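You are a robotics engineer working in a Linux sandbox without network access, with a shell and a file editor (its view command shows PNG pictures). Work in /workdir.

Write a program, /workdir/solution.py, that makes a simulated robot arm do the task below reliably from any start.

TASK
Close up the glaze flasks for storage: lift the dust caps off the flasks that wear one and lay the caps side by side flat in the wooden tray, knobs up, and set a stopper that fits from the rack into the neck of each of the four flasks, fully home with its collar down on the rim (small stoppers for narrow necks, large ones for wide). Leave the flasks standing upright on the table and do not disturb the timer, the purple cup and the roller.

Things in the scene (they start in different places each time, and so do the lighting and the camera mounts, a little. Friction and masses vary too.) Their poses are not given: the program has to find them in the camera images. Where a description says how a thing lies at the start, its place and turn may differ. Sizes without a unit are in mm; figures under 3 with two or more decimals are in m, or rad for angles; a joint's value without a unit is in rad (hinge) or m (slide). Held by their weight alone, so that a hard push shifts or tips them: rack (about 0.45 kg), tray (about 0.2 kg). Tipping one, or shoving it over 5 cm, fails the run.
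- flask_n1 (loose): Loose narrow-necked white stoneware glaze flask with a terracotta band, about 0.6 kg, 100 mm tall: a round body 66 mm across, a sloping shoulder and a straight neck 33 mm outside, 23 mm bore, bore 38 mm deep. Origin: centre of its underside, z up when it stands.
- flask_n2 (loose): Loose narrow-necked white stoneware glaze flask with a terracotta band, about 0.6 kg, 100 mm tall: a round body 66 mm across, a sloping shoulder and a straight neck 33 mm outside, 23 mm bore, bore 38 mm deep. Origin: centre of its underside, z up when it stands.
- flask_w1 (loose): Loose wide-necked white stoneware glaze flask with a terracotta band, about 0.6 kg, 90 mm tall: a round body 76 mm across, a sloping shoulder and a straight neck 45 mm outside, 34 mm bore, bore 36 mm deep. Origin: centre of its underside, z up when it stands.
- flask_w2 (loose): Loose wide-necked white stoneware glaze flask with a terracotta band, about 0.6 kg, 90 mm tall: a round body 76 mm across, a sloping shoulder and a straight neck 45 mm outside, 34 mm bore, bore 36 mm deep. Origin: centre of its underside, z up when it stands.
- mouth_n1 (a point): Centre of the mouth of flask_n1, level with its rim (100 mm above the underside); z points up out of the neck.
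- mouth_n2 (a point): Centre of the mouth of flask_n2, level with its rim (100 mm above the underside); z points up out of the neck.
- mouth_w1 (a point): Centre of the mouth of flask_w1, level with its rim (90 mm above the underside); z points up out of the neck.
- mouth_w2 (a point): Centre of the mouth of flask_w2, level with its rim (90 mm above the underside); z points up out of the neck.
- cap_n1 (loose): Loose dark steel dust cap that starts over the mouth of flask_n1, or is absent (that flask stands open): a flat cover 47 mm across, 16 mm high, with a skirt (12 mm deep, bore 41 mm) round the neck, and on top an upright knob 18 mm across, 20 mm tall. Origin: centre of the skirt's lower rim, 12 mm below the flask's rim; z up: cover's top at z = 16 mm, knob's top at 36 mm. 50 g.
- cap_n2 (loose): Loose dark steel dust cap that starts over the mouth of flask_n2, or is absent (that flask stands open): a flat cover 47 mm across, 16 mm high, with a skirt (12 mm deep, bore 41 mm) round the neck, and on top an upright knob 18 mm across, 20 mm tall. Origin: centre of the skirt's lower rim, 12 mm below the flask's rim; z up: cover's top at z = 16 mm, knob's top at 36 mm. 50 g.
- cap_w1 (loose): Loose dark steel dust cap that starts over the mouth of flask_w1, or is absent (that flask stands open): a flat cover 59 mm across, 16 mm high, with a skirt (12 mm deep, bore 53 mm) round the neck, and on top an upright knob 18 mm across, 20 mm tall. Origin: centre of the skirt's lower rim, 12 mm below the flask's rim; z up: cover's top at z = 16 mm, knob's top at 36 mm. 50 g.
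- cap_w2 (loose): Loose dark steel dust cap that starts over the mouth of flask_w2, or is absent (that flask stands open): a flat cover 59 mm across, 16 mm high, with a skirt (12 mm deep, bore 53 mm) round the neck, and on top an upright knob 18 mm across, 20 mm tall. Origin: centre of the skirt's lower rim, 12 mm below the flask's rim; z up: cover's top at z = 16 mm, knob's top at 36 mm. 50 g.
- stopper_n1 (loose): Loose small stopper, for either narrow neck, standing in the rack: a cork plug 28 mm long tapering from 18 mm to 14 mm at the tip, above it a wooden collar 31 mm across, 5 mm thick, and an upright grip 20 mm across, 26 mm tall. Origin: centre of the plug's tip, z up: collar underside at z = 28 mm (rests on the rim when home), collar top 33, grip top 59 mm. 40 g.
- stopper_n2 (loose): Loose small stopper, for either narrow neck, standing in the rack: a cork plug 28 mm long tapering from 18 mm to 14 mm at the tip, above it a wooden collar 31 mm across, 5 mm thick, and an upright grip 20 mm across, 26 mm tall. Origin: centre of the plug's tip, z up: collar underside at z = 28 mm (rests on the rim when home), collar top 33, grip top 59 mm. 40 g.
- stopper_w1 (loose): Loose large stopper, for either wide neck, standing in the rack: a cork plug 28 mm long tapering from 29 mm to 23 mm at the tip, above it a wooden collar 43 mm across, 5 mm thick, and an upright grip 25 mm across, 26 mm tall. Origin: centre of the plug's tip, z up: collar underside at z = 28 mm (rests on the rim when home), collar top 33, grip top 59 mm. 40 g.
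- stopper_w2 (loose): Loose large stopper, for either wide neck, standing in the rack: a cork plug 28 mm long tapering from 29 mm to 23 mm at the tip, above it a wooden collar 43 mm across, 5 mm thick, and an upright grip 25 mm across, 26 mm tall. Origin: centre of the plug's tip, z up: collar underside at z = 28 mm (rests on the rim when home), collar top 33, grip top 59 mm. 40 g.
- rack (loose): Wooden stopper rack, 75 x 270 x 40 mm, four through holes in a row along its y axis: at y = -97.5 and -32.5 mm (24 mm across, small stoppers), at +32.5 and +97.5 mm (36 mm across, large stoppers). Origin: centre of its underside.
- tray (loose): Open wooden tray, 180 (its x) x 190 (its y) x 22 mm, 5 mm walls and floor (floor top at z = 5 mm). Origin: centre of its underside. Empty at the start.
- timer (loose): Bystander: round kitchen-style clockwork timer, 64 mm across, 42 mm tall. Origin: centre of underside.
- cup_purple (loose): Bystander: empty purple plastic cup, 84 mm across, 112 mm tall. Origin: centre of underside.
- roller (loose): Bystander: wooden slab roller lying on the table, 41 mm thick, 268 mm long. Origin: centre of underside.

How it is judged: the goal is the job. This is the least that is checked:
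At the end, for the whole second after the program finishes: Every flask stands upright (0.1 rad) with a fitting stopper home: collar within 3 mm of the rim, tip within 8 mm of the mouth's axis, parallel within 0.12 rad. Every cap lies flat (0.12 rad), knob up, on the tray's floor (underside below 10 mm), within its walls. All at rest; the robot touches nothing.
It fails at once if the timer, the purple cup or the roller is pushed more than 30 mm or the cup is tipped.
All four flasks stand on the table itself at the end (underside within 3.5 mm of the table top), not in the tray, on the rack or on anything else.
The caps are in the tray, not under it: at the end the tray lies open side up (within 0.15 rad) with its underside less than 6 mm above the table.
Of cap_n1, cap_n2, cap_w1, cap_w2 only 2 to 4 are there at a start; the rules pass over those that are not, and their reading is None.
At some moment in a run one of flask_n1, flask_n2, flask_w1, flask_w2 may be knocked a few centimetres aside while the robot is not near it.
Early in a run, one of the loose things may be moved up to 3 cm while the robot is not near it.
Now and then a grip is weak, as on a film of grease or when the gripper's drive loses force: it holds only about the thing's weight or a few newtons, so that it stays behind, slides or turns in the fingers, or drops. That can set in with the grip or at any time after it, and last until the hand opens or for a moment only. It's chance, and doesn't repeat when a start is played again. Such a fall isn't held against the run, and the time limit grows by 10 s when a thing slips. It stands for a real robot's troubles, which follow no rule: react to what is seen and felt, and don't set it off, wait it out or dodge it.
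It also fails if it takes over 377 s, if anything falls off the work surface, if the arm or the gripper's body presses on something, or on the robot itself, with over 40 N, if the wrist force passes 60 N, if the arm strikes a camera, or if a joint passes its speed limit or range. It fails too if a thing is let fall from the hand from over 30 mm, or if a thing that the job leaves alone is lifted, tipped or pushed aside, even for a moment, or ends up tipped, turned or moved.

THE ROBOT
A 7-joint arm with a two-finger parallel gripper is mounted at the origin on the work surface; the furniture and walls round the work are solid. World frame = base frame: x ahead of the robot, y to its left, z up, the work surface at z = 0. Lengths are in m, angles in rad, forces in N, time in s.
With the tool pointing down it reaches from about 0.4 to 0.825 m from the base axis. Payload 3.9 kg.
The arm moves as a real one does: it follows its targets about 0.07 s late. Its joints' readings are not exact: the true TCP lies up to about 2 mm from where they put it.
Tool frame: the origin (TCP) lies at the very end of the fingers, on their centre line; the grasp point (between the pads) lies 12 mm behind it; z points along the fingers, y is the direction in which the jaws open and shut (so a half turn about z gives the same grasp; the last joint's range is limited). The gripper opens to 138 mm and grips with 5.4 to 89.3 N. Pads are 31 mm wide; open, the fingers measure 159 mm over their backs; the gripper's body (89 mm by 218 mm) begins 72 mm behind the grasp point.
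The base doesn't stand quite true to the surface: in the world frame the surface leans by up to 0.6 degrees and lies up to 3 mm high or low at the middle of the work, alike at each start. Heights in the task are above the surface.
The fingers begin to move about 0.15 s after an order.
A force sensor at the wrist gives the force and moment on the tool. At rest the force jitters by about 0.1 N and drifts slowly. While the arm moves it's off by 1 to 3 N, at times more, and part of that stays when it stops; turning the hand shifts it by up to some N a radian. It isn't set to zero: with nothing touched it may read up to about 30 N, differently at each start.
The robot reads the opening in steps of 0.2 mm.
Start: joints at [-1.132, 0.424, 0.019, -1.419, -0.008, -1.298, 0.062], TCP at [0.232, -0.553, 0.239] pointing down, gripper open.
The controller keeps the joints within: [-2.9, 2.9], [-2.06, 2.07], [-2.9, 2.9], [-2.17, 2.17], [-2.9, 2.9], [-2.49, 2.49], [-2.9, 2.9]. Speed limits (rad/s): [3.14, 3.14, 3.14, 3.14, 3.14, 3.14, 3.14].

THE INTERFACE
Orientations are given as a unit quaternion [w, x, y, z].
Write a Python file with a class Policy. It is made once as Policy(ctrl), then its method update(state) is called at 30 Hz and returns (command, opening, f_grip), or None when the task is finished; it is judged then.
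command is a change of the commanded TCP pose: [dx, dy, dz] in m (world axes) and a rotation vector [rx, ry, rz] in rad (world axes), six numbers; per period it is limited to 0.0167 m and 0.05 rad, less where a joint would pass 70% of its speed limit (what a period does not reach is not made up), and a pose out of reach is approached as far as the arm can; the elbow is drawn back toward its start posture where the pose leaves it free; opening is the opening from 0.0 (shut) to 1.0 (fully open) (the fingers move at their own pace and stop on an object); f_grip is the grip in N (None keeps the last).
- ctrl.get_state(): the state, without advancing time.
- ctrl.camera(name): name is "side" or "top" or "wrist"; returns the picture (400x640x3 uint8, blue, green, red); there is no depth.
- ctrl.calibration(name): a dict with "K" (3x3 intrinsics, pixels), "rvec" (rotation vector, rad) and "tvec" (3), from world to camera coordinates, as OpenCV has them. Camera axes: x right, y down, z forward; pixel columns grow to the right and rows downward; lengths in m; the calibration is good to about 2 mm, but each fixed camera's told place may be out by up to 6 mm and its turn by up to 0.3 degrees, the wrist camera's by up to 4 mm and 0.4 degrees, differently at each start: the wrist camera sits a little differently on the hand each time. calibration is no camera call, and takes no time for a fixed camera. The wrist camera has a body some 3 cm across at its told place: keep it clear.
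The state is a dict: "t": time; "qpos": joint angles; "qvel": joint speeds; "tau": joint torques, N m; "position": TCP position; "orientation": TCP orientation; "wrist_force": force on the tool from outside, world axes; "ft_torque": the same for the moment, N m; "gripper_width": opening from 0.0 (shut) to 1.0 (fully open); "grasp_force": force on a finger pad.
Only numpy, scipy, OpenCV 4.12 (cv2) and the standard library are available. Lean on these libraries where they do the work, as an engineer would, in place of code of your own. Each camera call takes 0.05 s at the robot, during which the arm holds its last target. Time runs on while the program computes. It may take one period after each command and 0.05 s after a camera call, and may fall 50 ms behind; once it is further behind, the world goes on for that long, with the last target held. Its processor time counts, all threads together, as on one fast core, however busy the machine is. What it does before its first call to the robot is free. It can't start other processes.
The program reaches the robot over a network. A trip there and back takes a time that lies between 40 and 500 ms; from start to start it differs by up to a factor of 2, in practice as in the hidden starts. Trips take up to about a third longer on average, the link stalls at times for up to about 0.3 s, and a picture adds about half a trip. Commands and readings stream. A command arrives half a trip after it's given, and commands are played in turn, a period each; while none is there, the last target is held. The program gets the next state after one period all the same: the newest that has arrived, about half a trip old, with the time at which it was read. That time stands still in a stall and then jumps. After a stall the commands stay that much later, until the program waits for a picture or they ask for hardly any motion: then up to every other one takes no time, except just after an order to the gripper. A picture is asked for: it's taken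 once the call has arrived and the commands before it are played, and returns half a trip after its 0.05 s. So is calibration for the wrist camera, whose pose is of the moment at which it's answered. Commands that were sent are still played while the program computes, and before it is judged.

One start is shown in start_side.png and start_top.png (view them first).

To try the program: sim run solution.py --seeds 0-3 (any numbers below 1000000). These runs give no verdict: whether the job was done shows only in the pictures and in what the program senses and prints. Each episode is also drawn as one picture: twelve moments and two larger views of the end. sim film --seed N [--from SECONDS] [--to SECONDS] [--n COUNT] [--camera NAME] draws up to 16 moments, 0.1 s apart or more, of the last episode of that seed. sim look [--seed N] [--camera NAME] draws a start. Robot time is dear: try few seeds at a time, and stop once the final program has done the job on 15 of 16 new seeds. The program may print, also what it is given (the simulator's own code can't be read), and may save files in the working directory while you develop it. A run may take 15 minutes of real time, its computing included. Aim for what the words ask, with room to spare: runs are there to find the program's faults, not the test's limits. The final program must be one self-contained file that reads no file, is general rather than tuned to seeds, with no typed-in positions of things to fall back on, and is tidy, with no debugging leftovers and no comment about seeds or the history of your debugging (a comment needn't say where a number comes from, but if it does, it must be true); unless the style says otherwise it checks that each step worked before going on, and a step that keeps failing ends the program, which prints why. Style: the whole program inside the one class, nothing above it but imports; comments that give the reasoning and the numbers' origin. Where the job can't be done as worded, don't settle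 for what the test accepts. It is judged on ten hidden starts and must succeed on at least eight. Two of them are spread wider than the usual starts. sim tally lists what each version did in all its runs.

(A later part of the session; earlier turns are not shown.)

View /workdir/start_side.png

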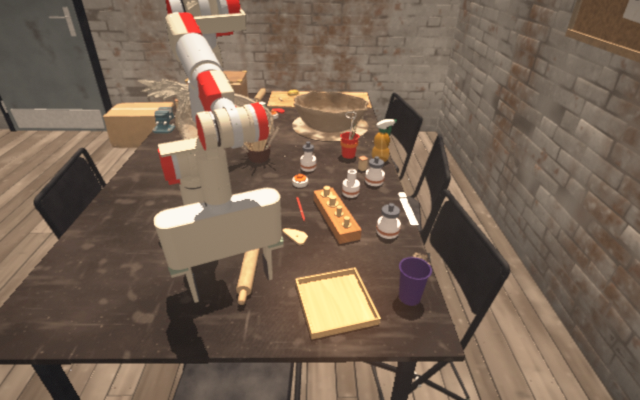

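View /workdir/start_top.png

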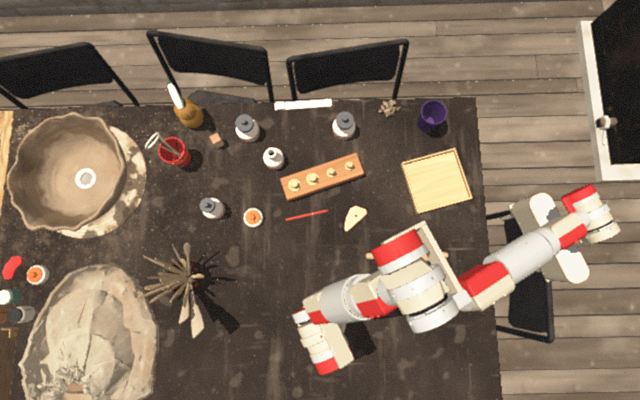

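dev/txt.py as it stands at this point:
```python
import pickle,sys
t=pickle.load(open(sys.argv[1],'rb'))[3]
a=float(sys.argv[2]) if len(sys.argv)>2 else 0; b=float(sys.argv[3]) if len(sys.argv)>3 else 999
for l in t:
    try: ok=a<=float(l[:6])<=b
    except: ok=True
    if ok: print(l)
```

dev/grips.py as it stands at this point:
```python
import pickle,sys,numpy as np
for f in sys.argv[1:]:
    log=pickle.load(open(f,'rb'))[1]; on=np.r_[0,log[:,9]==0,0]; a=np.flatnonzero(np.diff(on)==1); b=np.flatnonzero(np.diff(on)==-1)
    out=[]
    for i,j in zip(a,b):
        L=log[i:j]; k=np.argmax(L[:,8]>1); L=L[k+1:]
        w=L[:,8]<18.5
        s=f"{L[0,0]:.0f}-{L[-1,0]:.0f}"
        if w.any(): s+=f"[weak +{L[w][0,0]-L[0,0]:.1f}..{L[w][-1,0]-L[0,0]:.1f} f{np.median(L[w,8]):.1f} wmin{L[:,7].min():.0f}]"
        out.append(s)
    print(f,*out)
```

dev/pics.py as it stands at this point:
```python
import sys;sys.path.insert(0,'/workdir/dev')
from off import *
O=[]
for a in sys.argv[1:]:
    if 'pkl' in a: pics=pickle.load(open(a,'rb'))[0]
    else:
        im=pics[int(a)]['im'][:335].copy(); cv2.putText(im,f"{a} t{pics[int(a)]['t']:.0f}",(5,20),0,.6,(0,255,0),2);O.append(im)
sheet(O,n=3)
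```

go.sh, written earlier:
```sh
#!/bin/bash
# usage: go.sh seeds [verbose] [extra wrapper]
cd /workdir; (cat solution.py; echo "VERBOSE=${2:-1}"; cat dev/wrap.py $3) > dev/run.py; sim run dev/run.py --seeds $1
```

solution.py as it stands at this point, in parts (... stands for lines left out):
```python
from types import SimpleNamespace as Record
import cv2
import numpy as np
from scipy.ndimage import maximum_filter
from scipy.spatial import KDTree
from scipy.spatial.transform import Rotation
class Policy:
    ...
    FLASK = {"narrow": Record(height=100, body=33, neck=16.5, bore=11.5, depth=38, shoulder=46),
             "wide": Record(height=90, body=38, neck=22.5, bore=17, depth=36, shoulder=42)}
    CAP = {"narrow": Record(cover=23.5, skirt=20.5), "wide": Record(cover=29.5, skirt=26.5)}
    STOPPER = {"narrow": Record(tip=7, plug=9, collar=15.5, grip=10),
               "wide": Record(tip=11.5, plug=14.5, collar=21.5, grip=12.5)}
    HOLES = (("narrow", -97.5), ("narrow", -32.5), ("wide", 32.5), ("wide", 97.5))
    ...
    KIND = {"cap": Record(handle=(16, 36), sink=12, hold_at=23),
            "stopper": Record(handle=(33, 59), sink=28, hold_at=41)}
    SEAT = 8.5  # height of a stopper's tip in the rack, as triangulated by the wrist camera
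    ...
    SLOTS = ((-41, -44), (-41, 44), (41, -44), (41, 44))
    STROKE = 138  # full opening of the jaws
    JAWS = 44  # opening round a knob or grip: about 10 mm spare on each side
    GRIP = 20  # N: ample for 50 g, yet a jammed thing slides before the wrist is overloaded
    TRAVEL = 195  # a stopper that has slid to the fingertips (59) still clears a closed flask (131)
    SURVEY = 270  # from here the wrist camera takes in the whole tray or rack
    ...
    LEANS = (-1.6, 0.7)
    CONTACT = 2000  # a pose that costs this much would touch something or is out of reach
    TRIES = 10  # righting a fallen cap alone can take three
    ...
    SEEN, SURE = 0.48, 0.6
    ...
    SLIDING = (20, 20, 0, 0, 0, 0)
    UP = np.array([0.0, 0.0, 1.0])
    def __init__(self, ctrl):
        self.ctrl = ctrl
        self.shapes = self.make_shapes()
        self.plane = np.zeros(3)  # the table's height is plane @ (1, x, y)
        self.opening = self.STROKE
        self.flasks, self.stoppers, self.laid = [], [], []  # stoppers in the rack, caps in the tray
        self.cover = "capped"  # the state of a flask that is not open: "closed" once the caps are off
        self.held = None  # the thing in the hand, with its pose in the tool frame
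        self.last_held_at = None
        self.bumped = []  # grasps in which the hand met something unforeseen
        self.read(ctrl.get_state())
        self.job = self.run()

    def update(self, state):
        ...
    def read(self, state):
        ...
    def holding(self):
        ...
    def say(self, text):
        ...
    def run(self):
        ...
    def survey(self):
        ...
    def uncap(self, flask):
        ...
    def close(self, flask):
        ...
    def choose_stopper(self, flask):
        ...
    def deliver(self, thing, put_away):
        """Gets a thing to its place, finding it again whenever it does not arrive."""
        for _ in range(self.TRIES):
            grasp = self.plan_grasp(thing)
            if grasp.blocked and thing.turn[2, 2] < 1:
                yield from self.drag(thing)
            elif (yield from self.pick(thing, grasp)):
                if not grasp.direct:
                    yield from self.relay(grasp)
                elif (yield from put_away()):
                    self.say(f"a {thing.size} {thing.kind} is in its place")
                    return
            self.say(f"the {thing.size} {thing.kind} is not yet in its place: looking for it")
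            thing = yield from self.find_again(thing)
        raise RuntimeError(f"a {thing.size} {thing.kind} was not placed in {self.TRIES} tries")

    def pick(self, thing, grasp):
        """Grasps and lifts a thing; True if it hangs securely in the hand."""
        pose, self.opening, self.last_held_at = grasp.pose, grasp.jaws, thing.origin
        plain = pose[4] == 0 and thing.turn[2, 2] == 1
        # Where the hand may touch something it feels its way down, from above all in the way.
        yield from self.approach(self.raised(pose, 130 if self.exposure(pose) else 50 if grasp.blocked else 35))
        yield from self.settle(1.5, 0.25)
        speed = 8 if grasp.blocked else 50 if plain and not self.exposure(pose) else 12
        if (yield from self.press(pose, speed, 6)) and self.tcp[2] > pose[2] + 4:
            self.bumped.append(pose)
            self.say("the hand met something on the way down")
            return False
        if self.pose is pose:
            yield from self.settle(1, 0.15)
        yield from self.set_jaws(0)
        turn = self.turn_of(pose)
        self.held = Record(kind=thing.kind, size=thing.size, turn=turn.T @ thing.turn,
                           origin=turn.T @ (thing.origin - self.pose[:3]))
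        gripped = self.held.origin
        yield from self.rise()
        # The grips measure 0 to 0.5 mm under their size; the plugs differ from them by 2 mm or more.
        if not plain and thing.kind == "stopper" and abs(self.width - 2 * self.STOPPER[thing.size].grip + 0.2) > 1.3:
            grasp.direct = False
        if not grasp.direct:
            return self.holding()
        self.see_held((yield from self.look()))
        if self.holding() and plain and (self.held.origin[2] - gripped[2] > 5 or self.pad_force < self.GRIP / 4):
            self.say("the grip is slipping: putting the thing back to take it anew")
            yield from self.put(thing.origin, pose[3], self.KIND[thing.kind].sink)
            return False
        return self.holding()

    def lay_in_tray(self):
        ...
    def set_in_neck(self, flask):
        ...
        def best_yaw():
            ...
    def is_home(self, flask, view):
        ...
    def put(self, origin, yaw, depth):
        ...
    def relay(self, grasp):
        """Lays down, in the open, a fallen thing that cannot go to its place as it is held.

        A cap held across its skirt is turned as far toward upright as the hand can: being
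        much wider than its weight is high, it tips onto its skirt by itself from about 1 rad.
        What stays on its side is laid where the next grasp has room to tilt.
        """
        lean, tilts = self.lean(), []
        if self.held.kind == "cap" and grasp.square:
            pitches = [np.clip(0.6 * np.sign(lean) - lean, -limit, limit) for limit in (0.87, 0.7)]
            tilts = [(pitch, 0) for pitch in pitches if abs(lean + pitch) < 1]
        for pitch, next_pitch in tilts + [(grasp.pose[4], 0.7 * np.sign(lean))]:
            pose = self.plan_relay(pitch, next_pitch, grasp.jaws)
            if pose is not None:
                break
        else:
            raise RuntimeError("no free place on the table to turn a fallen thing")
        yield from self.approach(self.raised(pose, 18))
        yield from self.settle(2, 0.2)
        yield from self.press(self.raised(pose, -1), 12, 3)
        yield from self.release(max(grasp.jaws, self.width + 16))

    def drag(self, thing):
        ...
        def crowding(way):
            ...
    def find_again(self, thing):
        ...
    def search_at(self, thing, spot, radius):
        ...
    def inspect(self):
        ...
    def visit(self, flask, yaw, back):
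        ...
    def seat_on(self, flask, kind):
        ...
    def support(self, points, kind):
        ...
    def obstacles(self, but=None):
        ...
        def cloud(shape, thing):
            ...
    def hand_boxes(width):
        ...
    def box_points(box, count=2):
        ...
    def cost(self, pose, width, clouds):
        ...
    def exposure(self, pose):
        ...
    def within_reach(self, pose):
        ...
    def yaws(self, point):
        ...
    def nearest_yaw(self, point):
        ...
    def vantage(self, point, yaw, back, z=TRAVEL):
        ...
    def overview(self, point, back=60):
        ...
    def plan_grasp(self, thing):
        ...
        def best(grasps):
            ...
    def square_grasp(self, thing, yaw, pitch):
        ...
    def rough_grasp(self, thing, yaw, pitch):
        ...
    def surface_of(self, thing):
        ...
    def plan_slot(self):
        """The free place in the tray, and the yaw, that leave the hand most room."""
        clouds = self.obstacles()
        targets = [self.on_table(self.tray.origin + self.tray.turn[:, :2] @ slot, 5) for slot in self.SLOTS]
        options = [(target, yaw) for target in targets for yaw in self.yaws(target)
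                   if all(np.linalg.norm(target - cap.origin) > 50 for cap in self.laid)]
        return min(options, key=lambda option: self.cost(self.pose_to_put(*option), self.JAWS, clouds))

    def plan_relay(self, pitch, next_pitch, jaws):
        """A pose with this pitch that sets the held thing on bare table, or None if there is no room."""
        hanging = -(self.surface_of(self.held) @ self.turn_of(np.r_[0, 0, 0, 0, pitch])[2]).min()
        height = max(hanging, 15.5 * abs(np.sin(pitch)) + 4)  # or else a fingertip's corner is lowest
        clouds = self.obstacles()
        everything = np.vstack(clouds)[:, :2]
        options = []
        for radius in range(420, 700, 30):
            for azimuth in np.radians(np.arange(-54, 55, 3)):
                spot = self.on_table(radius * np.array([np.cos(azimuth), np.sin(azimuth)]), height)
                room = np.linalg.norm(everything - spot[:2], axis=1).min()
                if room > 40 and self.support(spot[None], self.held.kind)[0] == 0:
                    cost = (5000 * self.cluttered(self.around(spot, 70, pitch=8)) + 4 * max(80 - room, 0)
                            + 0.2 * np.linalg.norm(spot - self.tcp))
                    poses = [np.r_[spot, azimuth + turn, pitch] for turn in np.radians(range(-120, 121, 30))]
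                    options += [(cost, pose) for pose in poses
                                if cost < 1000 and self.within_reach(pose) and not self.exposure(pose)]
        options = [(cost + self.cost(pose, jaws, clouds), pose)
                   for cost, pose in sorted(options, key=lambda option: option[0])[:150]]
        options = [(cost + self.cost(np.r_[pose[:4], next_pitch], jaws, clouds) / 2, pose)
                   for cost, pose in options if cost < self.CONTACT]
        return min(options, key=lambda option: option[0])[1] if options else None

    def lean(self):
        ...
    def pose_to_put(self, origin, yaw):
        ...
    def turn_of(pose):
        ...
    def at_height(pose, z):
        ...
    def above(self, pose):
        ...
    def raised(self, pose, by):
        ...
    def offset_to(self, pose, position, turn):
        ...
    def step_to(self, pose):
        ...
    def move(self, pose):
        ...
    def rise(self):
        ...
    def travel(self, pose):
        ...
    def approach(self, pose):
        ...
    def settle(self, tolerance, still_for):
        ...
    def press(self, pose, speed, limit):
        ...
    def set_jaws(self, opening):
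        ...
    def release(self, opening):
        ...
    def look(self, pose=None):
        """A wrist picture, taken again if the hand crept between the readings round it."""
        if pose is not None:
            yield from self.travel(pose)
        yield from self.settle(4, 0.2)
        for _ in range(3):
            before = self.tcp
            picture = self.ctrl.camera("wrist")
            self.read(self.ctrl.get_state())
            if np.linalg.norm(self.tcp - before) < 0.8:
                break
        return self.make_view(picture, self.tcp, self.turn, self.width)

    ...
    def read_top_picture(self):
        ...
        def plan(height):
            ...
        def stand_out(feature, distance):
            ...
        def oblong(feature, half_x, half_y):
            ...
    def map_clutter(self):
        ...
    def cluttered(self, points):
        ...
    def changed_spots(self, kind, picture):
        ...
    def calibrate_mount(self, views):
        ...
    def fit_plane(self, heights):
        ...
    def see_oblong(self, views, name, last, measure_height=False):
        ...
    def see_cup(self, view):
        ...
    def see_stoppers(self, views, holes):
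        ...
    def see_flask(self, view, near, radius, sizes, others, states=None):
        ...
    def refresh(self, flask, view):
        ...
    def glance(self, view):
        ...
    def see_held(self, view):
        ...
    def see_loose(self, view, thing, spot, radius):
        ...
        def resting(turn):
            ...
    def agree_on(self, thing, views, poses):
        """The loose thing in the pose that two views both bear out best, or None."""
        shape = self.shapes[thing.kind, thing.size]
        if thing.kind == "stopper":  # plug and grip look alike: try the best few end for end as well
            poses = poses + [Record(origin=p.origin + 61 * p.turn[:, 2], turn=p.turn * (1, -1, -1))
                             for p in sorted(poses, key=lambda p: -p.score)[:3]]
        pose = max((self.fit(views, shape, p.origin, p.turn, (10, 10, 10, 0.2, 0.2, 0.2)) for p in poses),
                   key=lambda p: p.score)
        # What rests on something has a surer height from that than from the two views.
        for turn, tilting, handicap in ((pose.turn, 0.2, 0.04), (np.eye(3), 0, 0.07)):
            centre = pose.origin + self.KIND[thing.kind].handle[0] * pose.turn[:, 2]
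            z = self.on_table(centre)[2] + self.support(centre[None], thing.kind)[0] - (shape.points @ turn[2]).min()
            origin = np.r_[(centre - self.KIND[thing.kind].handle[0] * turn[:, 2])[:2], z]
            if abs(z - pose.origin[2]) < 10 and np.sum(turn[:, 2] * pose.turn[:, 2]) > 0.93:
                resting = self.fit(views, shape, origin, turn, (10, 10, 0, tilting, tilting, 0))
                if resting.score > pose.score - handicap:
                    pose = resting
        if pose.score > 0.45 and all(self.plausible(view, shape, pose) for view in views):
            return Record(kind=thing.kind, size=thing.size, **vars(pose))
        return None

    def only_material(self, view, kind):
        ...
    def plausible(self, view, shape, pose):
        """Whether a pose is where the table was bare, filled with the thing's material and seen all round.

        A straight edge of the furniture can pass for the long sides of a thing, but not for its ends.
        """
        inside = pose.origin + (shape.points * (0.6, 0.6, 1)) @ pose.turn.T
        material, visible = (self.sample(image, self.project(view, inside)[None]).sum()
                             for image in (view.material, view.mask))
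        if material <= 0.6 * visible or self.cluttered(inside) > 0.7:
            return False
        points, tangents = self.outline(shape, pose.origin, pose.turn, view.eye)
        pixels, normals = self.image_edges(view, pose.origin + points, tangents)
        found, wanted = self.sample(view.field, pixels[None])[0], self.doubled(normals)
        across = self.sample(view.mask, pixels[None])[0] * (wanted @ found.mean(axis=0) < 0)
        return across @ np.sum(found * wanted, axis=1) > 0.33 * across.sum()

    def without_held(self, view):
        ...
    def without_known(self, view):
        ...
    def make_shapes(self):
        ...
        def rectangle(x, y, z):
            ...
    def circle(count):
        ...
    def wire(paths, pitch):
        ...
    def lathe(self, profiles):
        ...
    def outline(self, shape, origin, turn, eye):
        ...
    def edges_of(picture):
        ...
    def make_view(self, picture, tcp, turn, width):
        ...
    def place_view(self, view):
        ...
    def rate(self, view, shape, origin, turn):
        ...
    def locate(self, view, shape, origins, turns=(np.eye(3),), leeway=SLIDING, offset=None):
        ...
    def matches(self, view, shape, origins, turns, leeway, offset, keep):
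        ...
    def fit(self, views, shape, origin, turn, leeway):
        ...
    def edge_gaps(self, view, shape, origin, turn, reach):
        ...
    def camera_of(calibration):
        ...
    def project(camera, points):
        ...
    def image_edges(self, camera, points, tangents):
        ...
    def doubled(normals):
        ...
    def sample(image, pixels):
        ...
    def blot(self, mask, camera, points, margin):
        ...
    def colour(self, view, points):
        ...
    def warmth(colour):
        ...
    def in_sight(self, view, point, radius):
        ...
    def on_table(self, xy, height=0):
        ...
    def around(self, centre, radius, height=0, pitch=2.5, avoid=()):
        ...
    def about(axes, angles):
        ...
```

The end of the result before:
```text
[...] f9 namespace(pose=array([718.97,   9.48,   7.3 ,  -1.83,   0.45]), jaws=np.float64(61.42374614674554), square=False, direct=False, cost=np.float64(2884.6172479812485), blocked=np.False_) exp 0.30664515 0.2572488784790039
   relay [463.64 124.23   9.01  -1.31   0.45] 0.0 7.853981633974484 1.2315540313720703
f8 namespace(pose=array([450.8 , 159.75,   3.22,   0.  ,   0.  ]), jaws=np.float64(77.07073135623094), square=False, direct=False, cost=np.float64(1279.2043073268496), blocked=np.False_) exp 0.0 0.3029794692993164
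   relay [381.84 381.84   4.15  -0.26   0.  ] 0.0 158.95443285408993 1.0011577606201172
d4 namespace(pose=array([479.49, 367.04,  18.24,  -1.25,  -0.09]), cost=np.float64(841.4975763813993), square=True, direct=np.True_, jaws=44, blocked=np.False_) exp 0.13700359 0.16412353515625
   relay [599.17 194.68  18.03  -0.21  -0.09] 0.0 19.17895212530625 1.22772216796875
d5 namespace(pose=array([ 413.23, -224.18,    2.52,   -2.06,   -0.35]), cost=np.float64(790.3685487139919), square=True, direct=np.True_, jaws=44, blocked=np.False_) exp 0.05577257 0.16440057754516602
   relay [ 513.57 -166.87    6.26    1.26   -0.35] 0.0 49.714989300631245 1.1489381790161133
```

```bash
cd /workdir && time dev/go.sh 7,9,10,11 1 "dev/drop.py dev/d1.py"; sim tally | tail -2
```

```text
seed 7: stopped at 377.01 s: out of time (377.01 s, 19.88 s of it while the program computed)
  peaks (forces smoothed over 0.04 s; joint_speed as a share of its limit): {'wrist_N': 16.48, 'joint_speed': 0.59}
  printed:
    data/r_22102864.pkl
      21.9 [4] flasks: wide open, narrow capped, narrow capped, wide capped
      32.4 [6] INJECT drop at [ 577. -216.  195.   -2.    0.]
      34.2 [7] the narrow cap is not yet in its place: looking for it
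      40.1 [9] found it, tilted by 126 degrees
      65.7 [9] the narrow cap is not yet in its place: looking for it
      71.6 [11] found it, tilted by 127 degrees
     102.1 [11] the narrow cap is not yet in its place: looking for it
     108.3 [13] found it, tilted by 0 degrees
     116.8 [14] the grip is slipping: putting the thing back to take it anew
     125.8 [15] the narrow cap is not yet in its place: looking for it
     130.2 [17] found it, tilted by 0 degrees
     138.5 [18] the grip is slipping: putting the thing back to take it anew
     148.0 [19] the narrow cap is not yet in its place: looking for it
     152.4 [21] found it, tilted by 0 degrees
     160.4 [22] the grip is slipping: putting the thing back to take it anew
     169.6 [23] the narrow cap is not yet in its place: looking for it
     174.0 [25] found it, tilted by 0 degrees
     182.2 [26] the grip is slipping: putting the thing back to take it anew
     191.5 [27] the narrow cap is not yet in its place: looking for it
     195.8 [29] found it, tilted by 0 degrees
     203.9 [30] the grip is slipping: putting the thing back to take it anew
     213.2 [31] the narrow cap is not yet in its place: looking for it
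     217.4 [33] found it, tilted by 0 degrees
     225.4 [34] the grip is slipping: putting the thing back to take it anew
     234.8 [35] the narrow cap is not yet in its place: looking for it
     239.0 [37] found it, tilted by 0 degrees
     264.1 [41] a narrow cap is in its place
     268.0 [42] a narrow flask has been moved
     290.7 [47] a narrow cap is in its place
     312.2 [52] a wide cap is in its place
     335.4 [57] a wide stopper is in its place
     345.4 [59] INJECT drop at [459.  54. 195.   0.   0.]
     348.0 [61] the wide stopper is not yet in its place: looking for it
     353.9 [63] found it, tilted by 110 degrees
seed 9: stopped at 387.01 s: out of time (387.01 s, 32.45 s of it while the program computed)
  peaks (forces smoothed over 0.04 s; joint_speed as a share of its limit): {'wrist_N': 17.01, 'joint_speed': 0.48}
  printed:
    data/r_22103340.pkl
      22.6 [4] flasks: wide open, wide open, narrow capped, narrow capped
      34.1 [6] INJECT drop at [664.  45. 195.  -0.   0.]
      37.8 [7] the narrow cap is not yet in its place: looking for it
      41.6 [8] a wide flask has been moved
      45.1 [9] found it, tilted by 129 degrees
      45.1 [9] no grasp fits: drawing it into the open
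      54.4 [9] the narrow cap is not yet in its place: looking for it
      63.0 [11] found it, tilted by 128 degrees
      63.0 [11] no grasp fits: drawing it into the open
      72.4 [11] the narrow cap is not yet in its place: looking for it
      80.8 [13] found it, tilted by 129 degrees
     111.4 [13] the narrow cap is not yet in its place: looking for it
     117.1 [15] found it, tilted by 130 degrees
     142.1 [15] the narrow cap is not yet in its place: looking for it
     149.5 [17] found it, tilted by 0 degrees
     174.5 [21] a narrow cap is in its place
     200.6 [26] a narrow cap is in its place
     228.4 [31] a wide stopper is in its place
     237.9 [33] INJECT drop at [547.  87. 195.   0.   0.]
     243.2 [35] the wide stopper is not yet in its place: looking for it
     249.7 [37] found it, tilted by 108 degrees
     269.4 [37] the wide stopper is not yet in its place: looking for it
     275.1 [39] found it, tilted by 108 degrees
     295.2 [39] the wide stopper is not yet in its place: looking for it
     302.0 [41] found it, tilted by 109 degrees
     321.0 [41] the wide stopper is not yet in its place: looking for it
     327.0 [43] found it, tilted by 108 degrees
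     346.6 [43] the wide stopper is not yet in its place: looking for it
     352.2 [45] found it, tilted by 108 degrees
     371.0 [45] the wide stopper is not yet in its place: looking for it
     377.2 [47] found it, tilted by 108 degrees
seed 10: stopped at 387.01 s: out of time (387.01 s, 18.57 s of it while the program computed)
  peaks (forces smoothed over 0.04 s; joint_speed as a share of its limit): {'wrist_N': 18.88, 'joint_speed': 0.5}
  printed:
    data/r_22103430.pkl
      25.3 [4] flasks: wide open, narrow capped, wide capped, narrow capped
      36.1 [6] INJECT drop at [ 600. -136.  195.   -1.    0.]
      40.1 [7] the narrow cap is not yet in its place: looking for it
      46.4 [9] found it, tilted by 127 degrees
      73.4 [9] the narrow cap is not yet in its place: looking for it
      81.3 [11] found it, tilted by 0 degrees
     107.2 [15] a narrow cap is in its place
     134.6 [20] a wide cap is in its place
     157.7 [25] a narrow cap is in its place
     196.1 [32] a wide stopper is in its place
     209.6 [34] INJECT drop at [479. 186. 195.   0.   0.]
     213.2 [36] the wide stopper is not yet in its place: looking for it
     224.4 [39] found it, tilted by 0 degrees
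     235.6 [39] the wide stopper is not yet in its place: looking for it
     260.3 [42] found it, tilted by 110 degrees
     289.5 [42] the wide stopper is not yet in its place: looking for it
     296.6 [44] found it, tilted by 109 degrees
     340.1 [48] a wide stopper is in its place
     365.4 [53] a narrow stopper is in its place
seed 11: ran (352.03 s, 12.02 s of it while the program computed)
  peaks (forces smoothed over 0.04 s; joint_speed as a share of its limit): {'wrist_N': 15.85, 'joint_speed': 0.69}
  printed:
    data/r_22104022.pkl
      18.8 [3] flasks: narrow capped, narrow capped, wide capped, wide capped
      31.9 [5] INJECT drop at [ 557. -231.  195.   -2.    0.]
      34.2 [6] the narrow cap is not yet in its place: looking for it
      40.8 [8] found it, tilted by 0 degrees
      74.8 [12] a narrow cap is in its place
     100.2 [17] a narrow cap is in its place
     104.4 [18] a wide flask has been moved
     129.3 [23] a wide cap is in its place
     156.1 [28] a wide cap is in its place
     183.4 [33] a wide stopper is in its place
     194.3 [35] INJECT drop at [504.  24. 195.   0.   0.]
     197.7 [37] the wide stopper is not yet in its place: looking for it
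     203.3 [39] found it, tilted by 108 degrees
     233.7 [39] the wide stopper is not yet in its place: looking for it
     241.3 [41] found it, tilted by 109 degrees
     292.9 [45] a wide stopper is in its place
     317.7 [50] a narrow stopper is in its place
     342.8 [55] a narrow stopper is in its place
     350.5 [58] done: 4 caps lie in the tray and all four flasks are stoppered
seed 7 drawn, picture: /workdir/pics/film_27_7.png
seed 9 drawn, picture: /workdir/pics/film_27_9.png
seed 10 drawn, picture: /workdir/pics/film_27_10.png
seed 11 drawn, picture: /workdir/pics/film_27_11.png
4 run
version 12, dev/run.py: 4 runs, on seeds 7,9-11; peak wrist force 19 N, highest fall 138 mm, largest shift of a thing to be left alone 5 mm
The program as it stands hasn't run.

real	11m25.334s
user	0m0.038s
sys	0m0.016s
```

```bash
cd /workdir && mv data/r_22102864.pkl data/g7.pkl; mv data/r_22103340.pkl data/g9.pkl; mv data/r_22103430.pkl data/g10.pkl; mv data/r_22104022.pkl data/g11.pkl; python3 dev/txt.py data/g7.pkl 100 265 | grep -v -E "flask r|loose"; echo; python3 dev/txt.py data/g9.pkl 40 400 | grep -E "pick|press|agree|held"; echo; python3 dev/txt.py data/g10.pkl 155 345 | grep -v -E "flask r4"; echo; python3 dev/txt.py data/g11.pkl 190 295 | grep -v -E "flask r4|loose"; python3 dev/grips.py data/g*.pkl;  python3 dev/pics.py data/g7.pkl 13 14 15 18 19 38
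```

View /tmp/a.png

```text
 102.1 [11] the narrow cap is not yet in its place: looking for it
 108.3 [13]    . agree (array([333.5, 374. ,  -2.6]), array([0., 0., 1.]), 0.8)
 108.3 [13] found it, tilted by 0 degrees
 108.3 [13]    . pick cap at [333.5 374.   -2.6] ax [0. 0. 1.] grasp [333.49, 374.03, 20.38, 1.94, 0.0] jaws 44 cost 0 sq True direct True
 116.8 [14]    . held [ 0.1 -0.1 28.1] lean 0.00 0.75 w 17.4
 116.8 [14] the grip is slipping: putting the thing back to take it anew
 119.0 [15]    . held [ 0.2 -0.2 28. ] lean 0.00 0.68 w 17.4
 123.1 [15]    . press v6 hit True above goal 1.9 xy [-0.1  0.1]
 125.8 [15] the narrow cap is not yet in its place: looking for it
 130.2 [17]    . agree (array([333.6, 374.1,  -2.6]), array([0., 0., 1.]), 0.82)
 130.2 [17] found it, tilted by 0 degrees
 130.2 [17]    . pick cap at [333.6 374.1  -2.6] ax [0. 0. 1.] grasp [333.65, 374.12, 20.38, 1.94, 0.0] jaws 44 cost 0 sq True direct True
 138.5 [18]    . held [ 0.1 -0.1 28.6] lean 0.00 0.75 w 17.4
 138.5 [18] the grip is slipping: putting the thing back to take it anew
 140.9 [19]    . held [ 0.3 -0.2 28.6] lean 0.00 0.68 w 17.4
 145.2 [19]    . press v6 hit True above goal 1.2 xy [ 0.4 -0.3]
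 148.0 [19] the narrow cap is not yet in its place: looking for it
 152.4 [21]    . agree (array([334.2, 374. ,  -2.6]), array([0., 0., 1.]), 0.84)
 152.4 [21] found it, tilted by 0 degrees
 152.4 [21]    . pick cap at [334.2 374.   -2.6] ax [0. 0. 1.] grasp [334.22, 373.95, 20.37, 1.94, 0.0] jaws 44 cost 0 sq True direct True
 160.4 [22]    . held [ 0.1 -0.  28. ] lean 0.00 0.76 w 17.4
 160.4 [22] the grip is slipping: putting the thing back to take it anew
 162.5 [23]    . held [ 0.3 -0.2 28. ] lean 0.00 0.71 w 17.4
 166.8 [23]    . press v6 hit True above goal 1.9 xy [ 0.2 -0.1]
 169.6 [23] the narrow cap is not yet in its place: looking for it
 174.0 [25]    . agree (array([334.6, 373.8,  -2.6]), array([0., 0., 1.]), 0.82)
 174.0 [25] found it, tilted by 0 degrees
 174.0 [25]    . pick cap at [334.6 373.8  -2.6] ax [0. 0. 1.] grasp [334.6, 373.81, 20.37, 1.94, 0.0] jaws 44 cost 0 sq True direct True
 182.2 [26]    . held [ 0.1 -0.1 28.5] lean 0.00 0.73 w 17.4
 182.2 [26] the grip is slipping: putting the thing back to take it anew
 184.5 [27]    . held [ 0.2 -0.2 28.5] lean 0.00 0.72 w 17.4
 188.8 [27]    . press v6 hit True above goal 1.3 xy [ 0.3 -0.2]
 191.5 [27] the narrow cap is not yet in its place: looking for it
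 195.8 [29]    . agree (array([335.1, 373.5,  -2.6]), array([0., 0., 1.]), 0.83)
 195.8 [29] found it, tilted by 0 degrees
 195.8 [29]    . pick cap at [335.1 373.5  -2.6] ax [0. 0. 1.] grasp [335.07, 373.53, 20.37, 1.94, 0.0] jaws 44 cost 0 sq True direct True
 203.9 [30]    . held [ 0.1 -0.  29.4] lean 0.00 0.74 w 17.4
 203.9 [30] the grip is slipping: putting the thing back to take it anew
 206.0 [31]    . held [ 0.3 -0.2 29.4] lean 0.00 0.69 w 17.4
 210.4 [31]    . press v6 hit True above goal 0.4 xy [ 0.1 -0.1]
 213.2 [31] the narrow cap is not yet in its place: looking for it
 217.4 [33]    . agree (array([335.2, 373.7,  -2.6]), array([0., 0., 1.]), 0.83)
 217.4 [33] found it, tilted by 0 degrees
 217.4 [33]    . pick cap at [335.2 373.7  -2.6] ax [0. 0. 1.] grasp [335.24, 373.66, 20.37, 1.94, 0.0] jaws 44 cost 0 sq True direct True
 225.4 [34]    . held [ 0.1 -0.1 28.5] lean 0.00 0.75 w 17.4
 225.4 [34] the grip is slipping: putting the thing back to take it anew
 227.4 [35]    . held [ 0.3 -0.3 28.5] lean 0.00 0.69 w 17.4
 232.0 [35]    . press v6 hit True above goal 1.4 xy [ 0.1 -0.1]
 234.8 [35] the narrow cap is not yet in its place: looking for it
 239.0 [37]    . agree (array([335.6, 373.6,  -2.6]), array([0., 0., 1.]), 0.81)
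 239.0 [37] found it, tilted by 0 degrees
 239.0 [37]    . pick cap at [335.6 373.6  -2.6] ax [0. 0. 1.] grasp [335.56, 373.56, 20.37, 1.94, 0.0] jaws 44 cost 0 sq True direct True
 247.0 [38]    . held [ 0.1 -0.1 27.7] lean 0.00 0.74 w 17.4
 253.5 [39]    . tray (array([ 480.3, -370.5,   -2.7]), 0.97)
 255.7 [40]    . held [ 0.2 -0.2 27.7] lean 0.00 0.73 w 17.4
 260.3 [40]    . press v6 hit True above goal 3.9 xy [0. 0.]
 264.1 [41]    . lay_in_tray [ 437.4 -413.1    2.6] d [ 0.2 -0.7] ax [0. 0. 1.] 0.76
 264.1 [41] a narrow cap is in its place

  45.1 [9]    . agree (array([ 606.5, -130. ,   25.9]), array([-0.68, -0.37, -0.63]), 0.63)
  52.0 [9]    . press v5 hit True above goal 9.4 xy [ 0.5 -0.7]
  63.0 [11]    . agree (array([ 617. , -150.3,   25.4]), array([-0.74,  0.28, -0.62]), 0.57)
  70.0 [11]    . press v5 hit True above goal 9.8 xy [-0.4 -0.3]
  80.8 [13]    . agree (array([ 658. , -194.4,   25.3]), array([-0.38,  0.67, -0.63]), 0.66)
  80.8 [13]    . pick cap at [ 658.  -194.4   25.3] ax [-0.38  0.67 -0.63] grasp [655.33, -189.59, 12.23, -1.05, -0.09] jaws 65 cost 1752 sq True direct False
 117.1 [15]    . agree (array([466.1, 118.4,  27.3]), array([-0.19,  0.74, -0.65]), 0.66)
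 117.1 [15]    . pick cap at [466.1 118.4  27.3] ax [-0.19  0.74 -0.65] grasp [465.83, 119.37, 16.0, -1.32, -0.7] jaws 65 cost 502 sq True direct False
 149.5 [17]    . agree (array([287.6, 308.1,  -1. ]), array([0., 0., 1.]), 0.86)
 149.5 [17]    . pick cap at [287.6 308.1  -1. ] ax [0. 0. 1.] grasp [287.55, 308.13, 22.04, -0.73, 0.0] jaws 44 cost 0 sq True direct True
 158.2 [18]    . held [-0.5 -0.2 23. ] lean 0.00 0.64 w 17.2
 168.0 [20]    . held [-0.6 -0.4 23. ] lean 0.00 0.74 w 17.2
 170.6 [20]    . press v6 hit True above goal 9.3 xy [-0.   0.1]
 179.9 [22]    . pick cap at [670.3 205.2  83.2] ax [0. 0. 1.] grasp [670.31, 205.22, 106.23, -0.47, 0.0] jaws 44 cost 92 sq True direct True
 186.8 [23]    . held [-0.6 -0.1 23. ] lean 0.00 0.64 w 17.4
 193.7 [25]    . held [-0.7 -0.2 23. ] lean 0.00 0.80 w 17.4
 196.8 [25]    . press v6 hit True above goal 5.9 xy [0.2 0.2]
 205.1 [27]    . pick stopper at [543.  -34.    5.5] ax [0. 0. 1.] grasp [543.04, -34.01, 46.45, 0.05, 0.0] jaws 44 cost 71 sq True direct True
 212.6 [28]    . held [-0.5 -0.1 41. ] lean 0.00 0.86 w 24.5
 219.0 [30]    . held [-0.4 -0.1 41. ] lean 0.00 0.87 w 24.5
 224.1 [30]    . press v6 hit True above goal 3.7 xy [0.  0.4]
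 231.0 [32]    . pick stopper at [547.7  31.1   5.3] ax [0. 0. 1.] grasp [547.68, 31.1, 46.3, 0.05, 0.0] jaws 44 cost 134 sq True direct True
 237.4 [33]    . held [-1.  -0.1 41. ] lean 0.00 0.83 w 24.5
 249.7 [37]    . agree (array([543.1, 190.3,  26.5]), array([ 0.01,  0.95, -0.3 ]), 0.71)
 249.7 [37]    . pick stopper at [543.1 190.3  26.5] ax [ 0.01  0.95 -0.3 ] grasp [543.73, 243.13, 2.54, 1.56, 0.0] jaws 44 cost 1563 sq True direct False
 275.1 [39]    . agree (array([397.6,  79.3,  28.1]), array([ 0.68,  0.67, -0.31]), 0.72)
 275.1 [39]    . pick stopper at [397.6  79.3  28.1] ax [ 0.68  0.67 -0.31] grasp [431.34, 112.76, 8.34, 0.78, 0.52] jaws 44 cost 944 sq True direct False
 302.0 [41]    . agree (array([400.9,  83.1,  28. ]), array([ 0.67,  0.67, -0.32]), 0.71)
 302.0 [41]    . pick stopper at [400.9  83.1  28. ] ax [ 0.67  0.67 -0.32] grasp [434.4, 116.43, 7.57, 0.78, 0.52] jaws 44 cost 951 sq True direct False
 327.0 [43]    . agree (array([401.5,  82.6,  27.9]), array([ 0.67,  0.68, -0.3 ]), 0.72)
 327.0 [43]    . pick stopper at [401.5  82.6  27.9] ax [ 0.67  0.68 -0.3 ] grasp [435.06, 116.33, 8.38, 0.79, 0.52] jaws 44 cost 942 sq True direct False
 352.2 [45]    . agree (array([401. ,  83.2,  27.9]), array([ 0.68,  0.67, -0.3 ]), 0.72)
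 352.2 [45]    . pick stopper at [401.   83.2  27.9] ax [ 0.68  0.67 -0.3 ] grasp [434.75, 116.69, 8.44, 0.78, 0.52] jaws 44 cost 942 sq True direct False
 377.2 [47]    . agree (array([401.1,  83.3,  27.9]), array([ 0.67,  0.67, -0.31]), 0.72)
 377.2 [47]    . pick stopper at [401.1  83.3  27.9] ax [ 0.67  0.67 -0.31] grasp [434.45, 116.93, 7.91, 0.79, 0.52] jaws 44 cost 947 sq True direct False

 157.7 [25]    . lay_in_tray [ 506.7 -322.2    2.6] d [-0.5  0.2] ax [0. 0. 1.] 0.69
 157.7 [25] a narrow cap is in its place
 162.4 [26]    . choose_stopper [490.9 193.9   6.9] d [-1.6  0.8] ax [0. 0. 1.] 0.58
 168.2 [27]    . rack (array([491.1,  94.7,  -0.8]), 0.99)
 171.3 [28]    . choose_stopper [492.1 194.4   6.9] d [-0.7  0.5] ax [0. 0. 1.] 0.76
 171.3 [28]    . pick stopper at [492.1 194.4   6.9] ax [0. 0. 1.] grasp [492.1, 194.36, 47.9, -1.57, 0.0] jaws 44 cost 114 sq True direct True
 178.1 [29]    . held [ 0.1  0.  41. ] lean 0.00 0.69 w 24.5
 181.7 [30]    . flask r10 wide open [652.  184.5  -0.9] d [ 0.5 -1.4] 0.83
 185.2 [31]    . held [ 0.1  0.1 41. ] lean 0.00 0.70 w 24.5
 191.5 [31]    . press v6 hit True above goal 1.9 xy [-0.  -0.2]
 196.1 [32]    . flask r10 wide closed [652.2 184.4  -0.9] d [ 0.2 -0.1] 0.76
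 196.1 [32]    . is_home [653.1 183.6  61.1] d [ 0.9 -0.8] ax [0. 0. 1.] 0.82
 196.1 [32] a wide stopper is in its place
 200.9 [33]    . choose_stopper [490.1 128.9   6.8] d [-1.4  0.7] ax [0. 0. 1.] 0.76
 200.9 [33]    . pick stopper at [490.1 128.9   6.8] ax [0. 0. 1.] grasp [490.08, 128.87, 47.79, 0.0, 0.0] jaws 44 cost 0 sq True direct True
 209.1 [34]    . held [ 0.  0. 41.] lean 0.00 0.87 w 24.5
 209.6 [34] INJECT drop at [479. 186. 195.   0.   0.]
 212.0 [35]    . flask r10 wide open [368.8 409.6  -1.8] d [-0.7 -0. ] 0.87
 213.2 [36]    . flask r10 wide open [369.  409.5  -1.8] d [ 0.1 -0.1] 0.87
 213.2 [36]    . is_home [374.4 411.9  60.2] d [5.5 2.4] ax [0. 0. 1.] 0.49
 213.2 [36] the wide stopper is not yet in its place: looking for it
 215.8 [37]    . loose [303. 244.  55.] [-0.3   0.23 -0.93] 0.57; [316. 238.  48.] [-0.75  0.18 -0.64] 0.53
 220.6 [38]    . loose [281. 234.   3.] [0.2  0.26 0.94] 0.41
 220.6 [38]    . agree None
 224.4 [39]    . loose [298. 238.  58.] [ 0.02  0.33 -0.94] 0.48; [299. 238.  58.] [ 0.15  0.24 -0.96] 0.47
 224.4 [39]    . agree (array([298. , 238.2,  -2.4]), array([0., 0., 1.]), 0.45)
 224.4 [39] found it, tilted by 0 degrees
 224.4 [39]    . pick stopper at [298.  238.2  -2.4] ax [0. 0. 1.] grasp [287.73, 235.44, 39.89, 0.26, 0.45] jaws 44 cost 117 sq True direct True
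 235.6 [39] the wide stopper is not yet in its place: looking for it
 238.4 [40]    . loose 
 248.6 [40]    . spots [[452.0, 380.0, -1.0], [268.0, 216.0, -3.0], [496.0, 196.0, -2.0], [496.0, 132.0, -2.0]]
 257.0 [41]    . loose [463. 342.  27.] [-0.25  0.91 -0.32] 0.74; [449. 395.   8.] [ 0.24 -0.89  0.38] 0.60
 260.3 [42]    . loose [463. 342.  27.] [-0.24  0.92 -0.31] 0.69; [463. 341.  27.] [-0.22  0.93 -0.28] 0.65
 260.3 [42]    . agree (array([463.3, 341.6,  29.1]), array([-0.25,  0.91, -0.34]), 0.7)
 260.3 [42] found it, tilted by 110 degrees
 260.3 [42]    . pick stopper at [463.3 341.6  29.1] ax [-0.25  0.91 -0.34] grasp [448.13, 397.26, 5.94, -1.3, 0.26] jaws 44 cost 1904 sq True direct False
 286.5 [42]    . press v12 hit True above goal 1.1 xy [-0.5  0.6]
 289.5 [42] the wide stopper is not yet in its place: looking for it
 292.7 [43]    . loose [544. 257.  27.] [-0.81  0.49 -0.33] 0.73; [276. 251.   5.] [ 0.69 -0.15  0.71] 0.63
 296.6 [44]    . loose [544. 258.  27.] [-0.81  0.49 -0.32] 0.73; [496. 288.  11.] [ 0.8  -0.48  0.36] 0.58
 296.6 [44]    . agree (array([544.1, 257.8,  29.2]), array([-0.81,  0.48, -0.32]), 0.72)
 296.6 [44] found it, tilted by 109 degrees
 296.6 [44]    . pick stopper at [544.1 257.8  29.2] ax [-0.81  0.48 -0.32] grasp [503.48, 281.93, 8.72, -0.54, -0.52] jaws 44 cost 548 sq True direct True
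 317.5 [45]    . held [48.3 -0.  11.1] lean -1.36 0.74 w 24.5
 321.6 [46]    . flask r10 wide open [369.4 408.8  -1.8] d [ 0.4 -0.7] 0.79
 327.7 [47]    . held [48.4 -0.  11.1] lean -1.36 0.57 w 24.5
 332.4 [47]    . press v6 hit True above goal 4.9 xy [ 0.2 -0. ]
 340.1 [48]    . flask r10 wide closed [371.  406.6  -1.8] d [ 1.5 -2.2] 0.67
 340.1 [48]    . is_home [370.3 404.6  60.2] d [-0.7 -2. ] ax [0. 0. 1.] 0.64
 340.1 [48] a wide stopper is in its place
 343.7 [49]    . choose_stopper [487.3  -1.6   6.5] d [-1.7  0.3] ax [0. 0. 1.] 0.80
 343.7 [49]    . pick stopper at [487.3  -1.6   6.5] ax [0. 0. 1.] grasp [487.3, -1.57, 47.55, -1.58, 0.0] jaws 44 cost 126 sq True direct True

 193.5 [35]    . held [-1.1 -0.2 41. ] lean 0.00 0.73 w 24.5
 194.3 [35] INJECT drop at [504.  24. 195.   0.   0.]
 197.1 [36]    . flask r10 wide open [517.  314.   -3.7] d [ 0.7 -0.1] 0.79
 197.7 [37]    . flask r10 wide open [517.  314.   -3.7] d [-0.  0.] 0.79
 197.7 [37]    . is_home [518.1 309.6  58.3] d [ 1.1 -4.4] ax [0. 0. 1.] 0.35
 197.7 [37] the wide stopper is not yet in its place: looking for it
 203.3 [39]    . agree (array([534.4, 102.8,  26.8]), array([ 0.3 ,  0.9 , -0.31]), 0.69)
 203.3 [39] found it, tilted by 108 degrees
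 203.3 [39]    . pick stopper at [534.4 102.8  26.8] ax [ 0.3   0.9  -0.31] grasp [543.52, 130.03, 7.24, 1.4, -0.45] jaws 56 cost 1675 sq False direct False
 230.7 [39]    . press v12 hit True above goal 0.7 xy [-0.1 -0.4]
 233.7 [39] the wide stopper is not yet in its place: looking for it
 241.3 [41]    . agree (array([392. , 141.4,  26.9]), array([-0.22,  0.92, -0.33]), 0.7)
 241.3 [41] found it, tilted by 109 degrees
 241.3 [41]    . pick stopper at [392.  141.4  26.9] ax [-0.22  0.92 -0.33] grasp [380.81, 187.18, 6.08, -1.33, -0.52] jaws 44 cost 917 sq True direct True
 265.6 [42]    . held [49.7 -0.5  5.6] lean -1.38 0.67 w 24.8
 274.1 [43]    . flask r10 wide open [517.  313.6  -3.7] d [ 0.  -0.4] 0.80
 280.5 [44]    . held [49.8 -0.7  5.6] lean -1.38 0.55 w 24.8
 285.3 [44]    . press v6 hit True above goal 6.0 xy [0.1 0.3]
 292.9 [45]    . flask r10 wide closed [517.  314.2  -3.7] d [0.  0.6] 0.69
 292.9 [45]    . is_home [517.3 314.1  58.3] d [ 0.3 -0.1] ax [0. 0. 1.] 0.65
 292.9 [45] a wide stopper is in its place
data/g10.pkl 32-40[weak +4.4..7.3 f0.0 wmin0] 57-70 87-103 117-131 142-154 175-191 206-212[weak +4.4..5.8 f0.0 wmin0] 233-236[weak +0.0..2.2 f0.0 wmin0] 277-287 314-332 347-361 373-377
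data/g11.pkl 28-34[weak +4.0..5.4 f0.0 wmin0] 60-71 83-96 111-125 139-152[weak +0.2..0.7 f2.1 wmin17] 165-179 190-196[weak +4.4..5.8 f0.0 wmin0] 221-231 262-285 302-314 324-338
data/g7.pkl 30-34[weak +3.2..4.3 f0.0 wmin0] 52-63 88-99 114-123 136-145 158-167 179-189 201-210 223-232 244-260 276-287 298-309 320-331 342-347[weak +3.8..5.0 f0.0 wmin0] 370-372
data/g9.pkl 31-37[weak +3.9..5.8 f0.0 wmin0] 52-56[weak +0.0..4.4 f0.0 wmin0] 70-74[weak +0.0..4.3 f4.8 wmin0] 99-108 127-139 155-171 184-197 209-224 234-241[weak +4.0..6.3 f0.0 wmin0] 258-267 284-292 311-318 336-344 361-368 385-386[weak +0.0..0.4 f0.0 wmin44]
```

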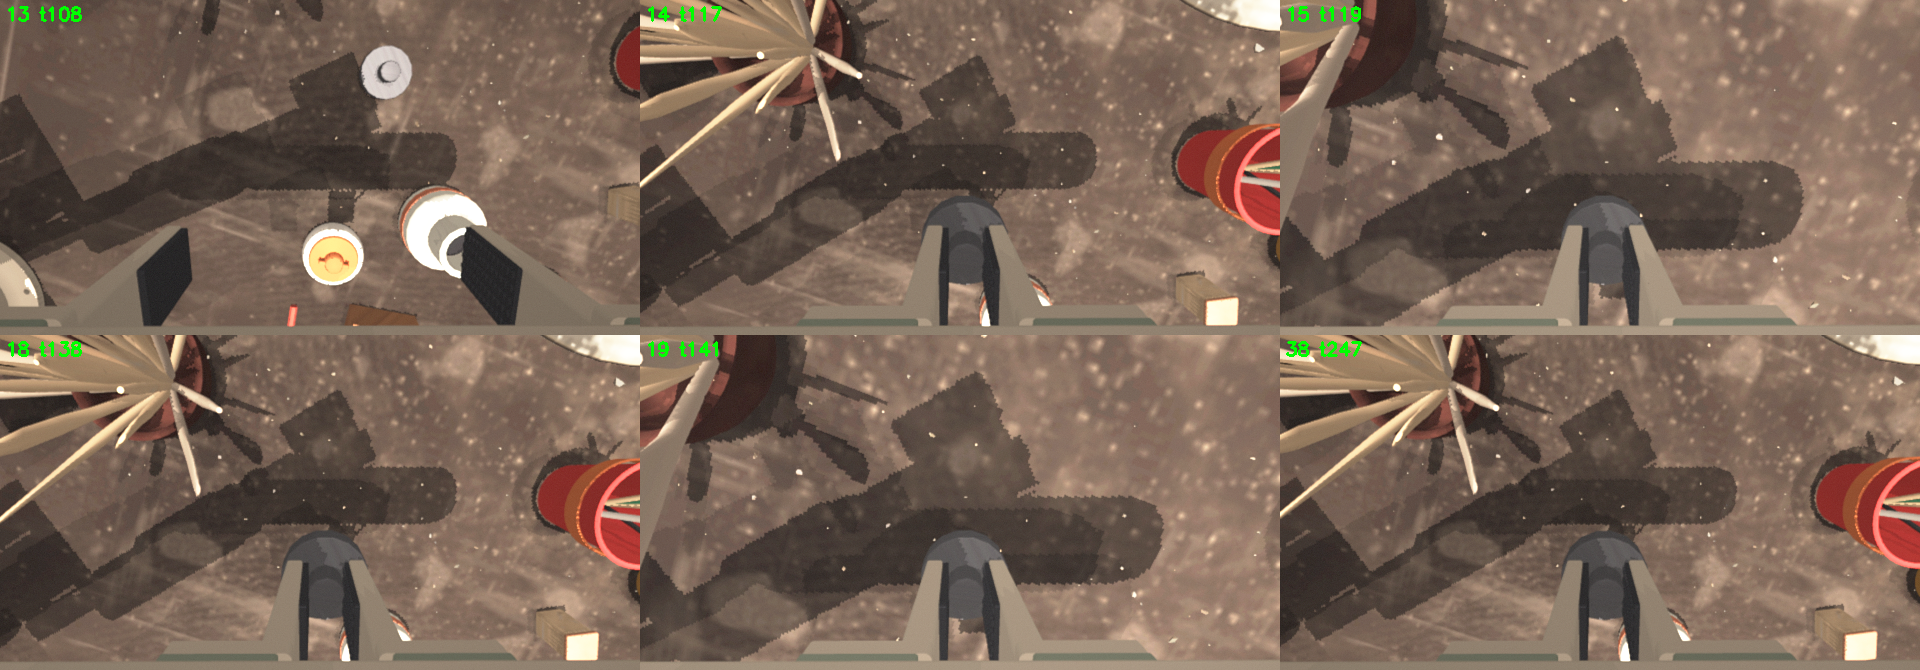

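```bash
cd /workdir && python3 - <<'E'
s=open('solution.py').read()
def rep(a,b,n=1):
    global s
    assert s.count(a)==n,(a,s.count(a)); s=s.replace(a,b)
rep('''        if self.holding() and plain and (self.held.origin[2] - gripped[2] > 5 or self.pad_force < self.GRIP / 4):
            self.say("the grip is slipping: putting the thing back to take it anew")
''','''        slipping = self.held.origin[2] - gripped[2] > 5 or self.pad_force < self.GRIP / 4
        # Once only: a thing gripped 2 mm off centre looks as if it had slid, and would again.
        if self.holding() and plain and slipping and not self.regrasped:
            self.say("the grip is slipping: putting the thing back to take it anew")
            self.regrasped = True
''')
rep('''        for _ in range(self.TRIES):
            grasp = self.plan_grasp(thing)
''','''        self.regrasped = False
        for _ in range(self.TRIES):
            grasp = self.plan_grasp(thing)
''')
rep('''        self.bumped = []  # grasps in which the hand met something unforeseen
''','''        self.bumped = []  # grasps in which the hand met something unforeseen
        self.regrasped = False  # whether the present thing has been put back for slipping
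''')
old=s[s.index("        lean, tilts = self.lean(), []"):s.index("            if pose is not None:\n                break")]
rep(old,'''        lean, righting = self.lean(), []
        if self.held.kind == "cap" and grasp.square:
            pitches = [np.clip(0.6 * np.sign(lean) - lean, -limit, limit) for limit in (0.87, 0.7)]
            righting = [pitch for pitch in pitches if abs(lean + pitch) < 1]
        for pitch in righting + [grasp.pose[4]]:
            pose = self.plan_relay(pitch, grasp.jaws, pitch in righting)
''')
rep("def plan_relay(self, pitch, next_pitch, jaws):","def plan_relay(self, pitch, jaws, upright):")
rep('''or None if there is no room."""
        hanging''','''or None if there is no room."""
        def next_grasp(pose):
            if upright:
                return np.r_[pose[:4], 0]
            # Facing away from the handle and tilted toward it gives the lean that LEANS allows most of.
            axis = self.turn_of(pose) @ self.held.turn[:, 2]
            return np.r_[pose[:3] + 20 * axis * (1, 1, 0), np.arctan2(-axis[1], -axis[0]), -0.55]

        hanging''')
rep("self.cost(np.r_[pose[:4], next_pitch], jaws, clouds) / 2, pose)","self.cost(next_grasp(pose), jaws, clouds) / 2, pose)")
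rep("if pose.score > 0.45 and all(","if pose.score > 0.5 and all(")
rep("or self.cluttered(inside) > 0.7:","or self.cluttered(self.on_table(inside, 15)) > 0.6:")
open('solution.py','w').write(s)
E
cat > dev/t_plan2.py <<'E'
exec(open('dev/t_plan.py').read().split('O=[]')[0])
for n,t in (('g9',thing('stopper','wide',[543.1,190.3,26.5],[.01,.95,-.3])),('g9',thing('stopper','wide',[401,83,28],[.67,.67,-.31])),('g11',thing('stopper','wide',[534.4,102.8,26.8],[.3,.9,-.31])),('g10',thing('stopper','wide',[463.3,341.6,29.1],[-.25,.91,-.34])),
   ('g9',thing('cap','narrow',[658,-194.4,25.3],[-.38,.67,-.63])),('g7',thing('cap','narrow',[520.3,-211.5,25],[.59,-.56,-.57]))):
    P,pics=prep(n); P.pose=np.r_[t.origin[:2],195,0,0]; print(n,t.kind)
    for k in range(4):
        g=P.plan_grasp(t); print('  grasp',g.pose,int(g.cost),g.square,g.direct,g.blocked,'exp %.2f'%P.exposure(g.pose))
        if g.direct: break
        turn=P.turn_of(g.pose); P.held=Record(kind=t.kind,size=t.size,turn=turn.T@t.turn,origin=turn.T@(t.origin-g.pose[:3])); P.tcp=g.pose[:3]; P.pose=g.pose
        got=[]
        def ap(p): got.append(p); yield 0
        P.approach=ap; next(P.relay(g)); p=P.raised(got[0],-18); R=P.turn_of(p); P.pose=p
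        t=Record(kind=t.kind,size=t.size,origin=p[:3]+R@P.held.origin,turn=R@P.held.turn); print('   relay',p,'tilt',np.degrees(np.arccos(t.turn[2,2])))
        if t.turn[2,2]>.54: break
        t.origin[2]-=P.surface_of(t)[:,2].min()-P.on_table(t.origin)[2]
E
python3 dev/t_plan2.py
```

```text
g9 stopper
  grasp [543.66 243.16   2.65  -1.58   0.  ] 1568 True False False exp 0.00
   relay [463.64 124.23   3.62  -1.31   0.  ] tilt 107.52465693838431
  grasp [465.02 119.11   7.97  -1.31  -0.52] 341 True True False exp 0.00
g9 stopper
  grasp [434.53 116.53   8.1    0.79   0.52] 957 True False False exp 0.00
   relay [434.67 116.47   9.58   1.83   0.52] tilt 108.11648204399519
  grasp [434.67 116.47   8.1   -1.31  -0.52] 396 True True False exp 0.00
g11 stopper
  grasp [543.64 130.53   7.33   1.31  -0.45] 1648 False False False exp 0.04
   relay [383.69 170.83   7.12   1.99  -0.45] tilt 108.09577116188532
  grasp [377.3  187.86   6.77  -1.21  -0.52] 922 True True False exp 0.12
g10 stopper
  grasp [447.6  398.74   7.62  -1.3    0.35] 2030 True False False exp 0.03
   relay [383.69 170.83   7.69  -1.15   0.35] tilt 109.81296865525132
  grasp [388.68 159.61   8.    -1.15  -0.52] 358 True True False exp 0.00
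g9 cap
  grasp [ 655.29 -189.62   12.27   -1.05   -0.09] 1764 True False False exp 0.09
   relay [485.04 157.6   13.56  -1.26  -0.09] tilt 129.27993808224392
  grasp [486.24 153.9   14.97  -1.26  -0.61] 618 True False False exp 0.00
   relay [281.03 312.12  15.75  -0.73   0.87] tilt 44.43260990586227
g7 cap
  grasp [ 532.69 -215.82    7.72    0.26   -0.45] 1278 False False False exp 0.00
   relay [320.95 396.34   8.16  -0.16  -0.45] tilt 125.01968343628764
  grasp [311.93 404.03  14.75   1.96  -0.7 ] 506 True False False exp 0.00
   relay [ 363.73 -210.     13.62   -0.52    0.87] tilt 35.17235525990602
```

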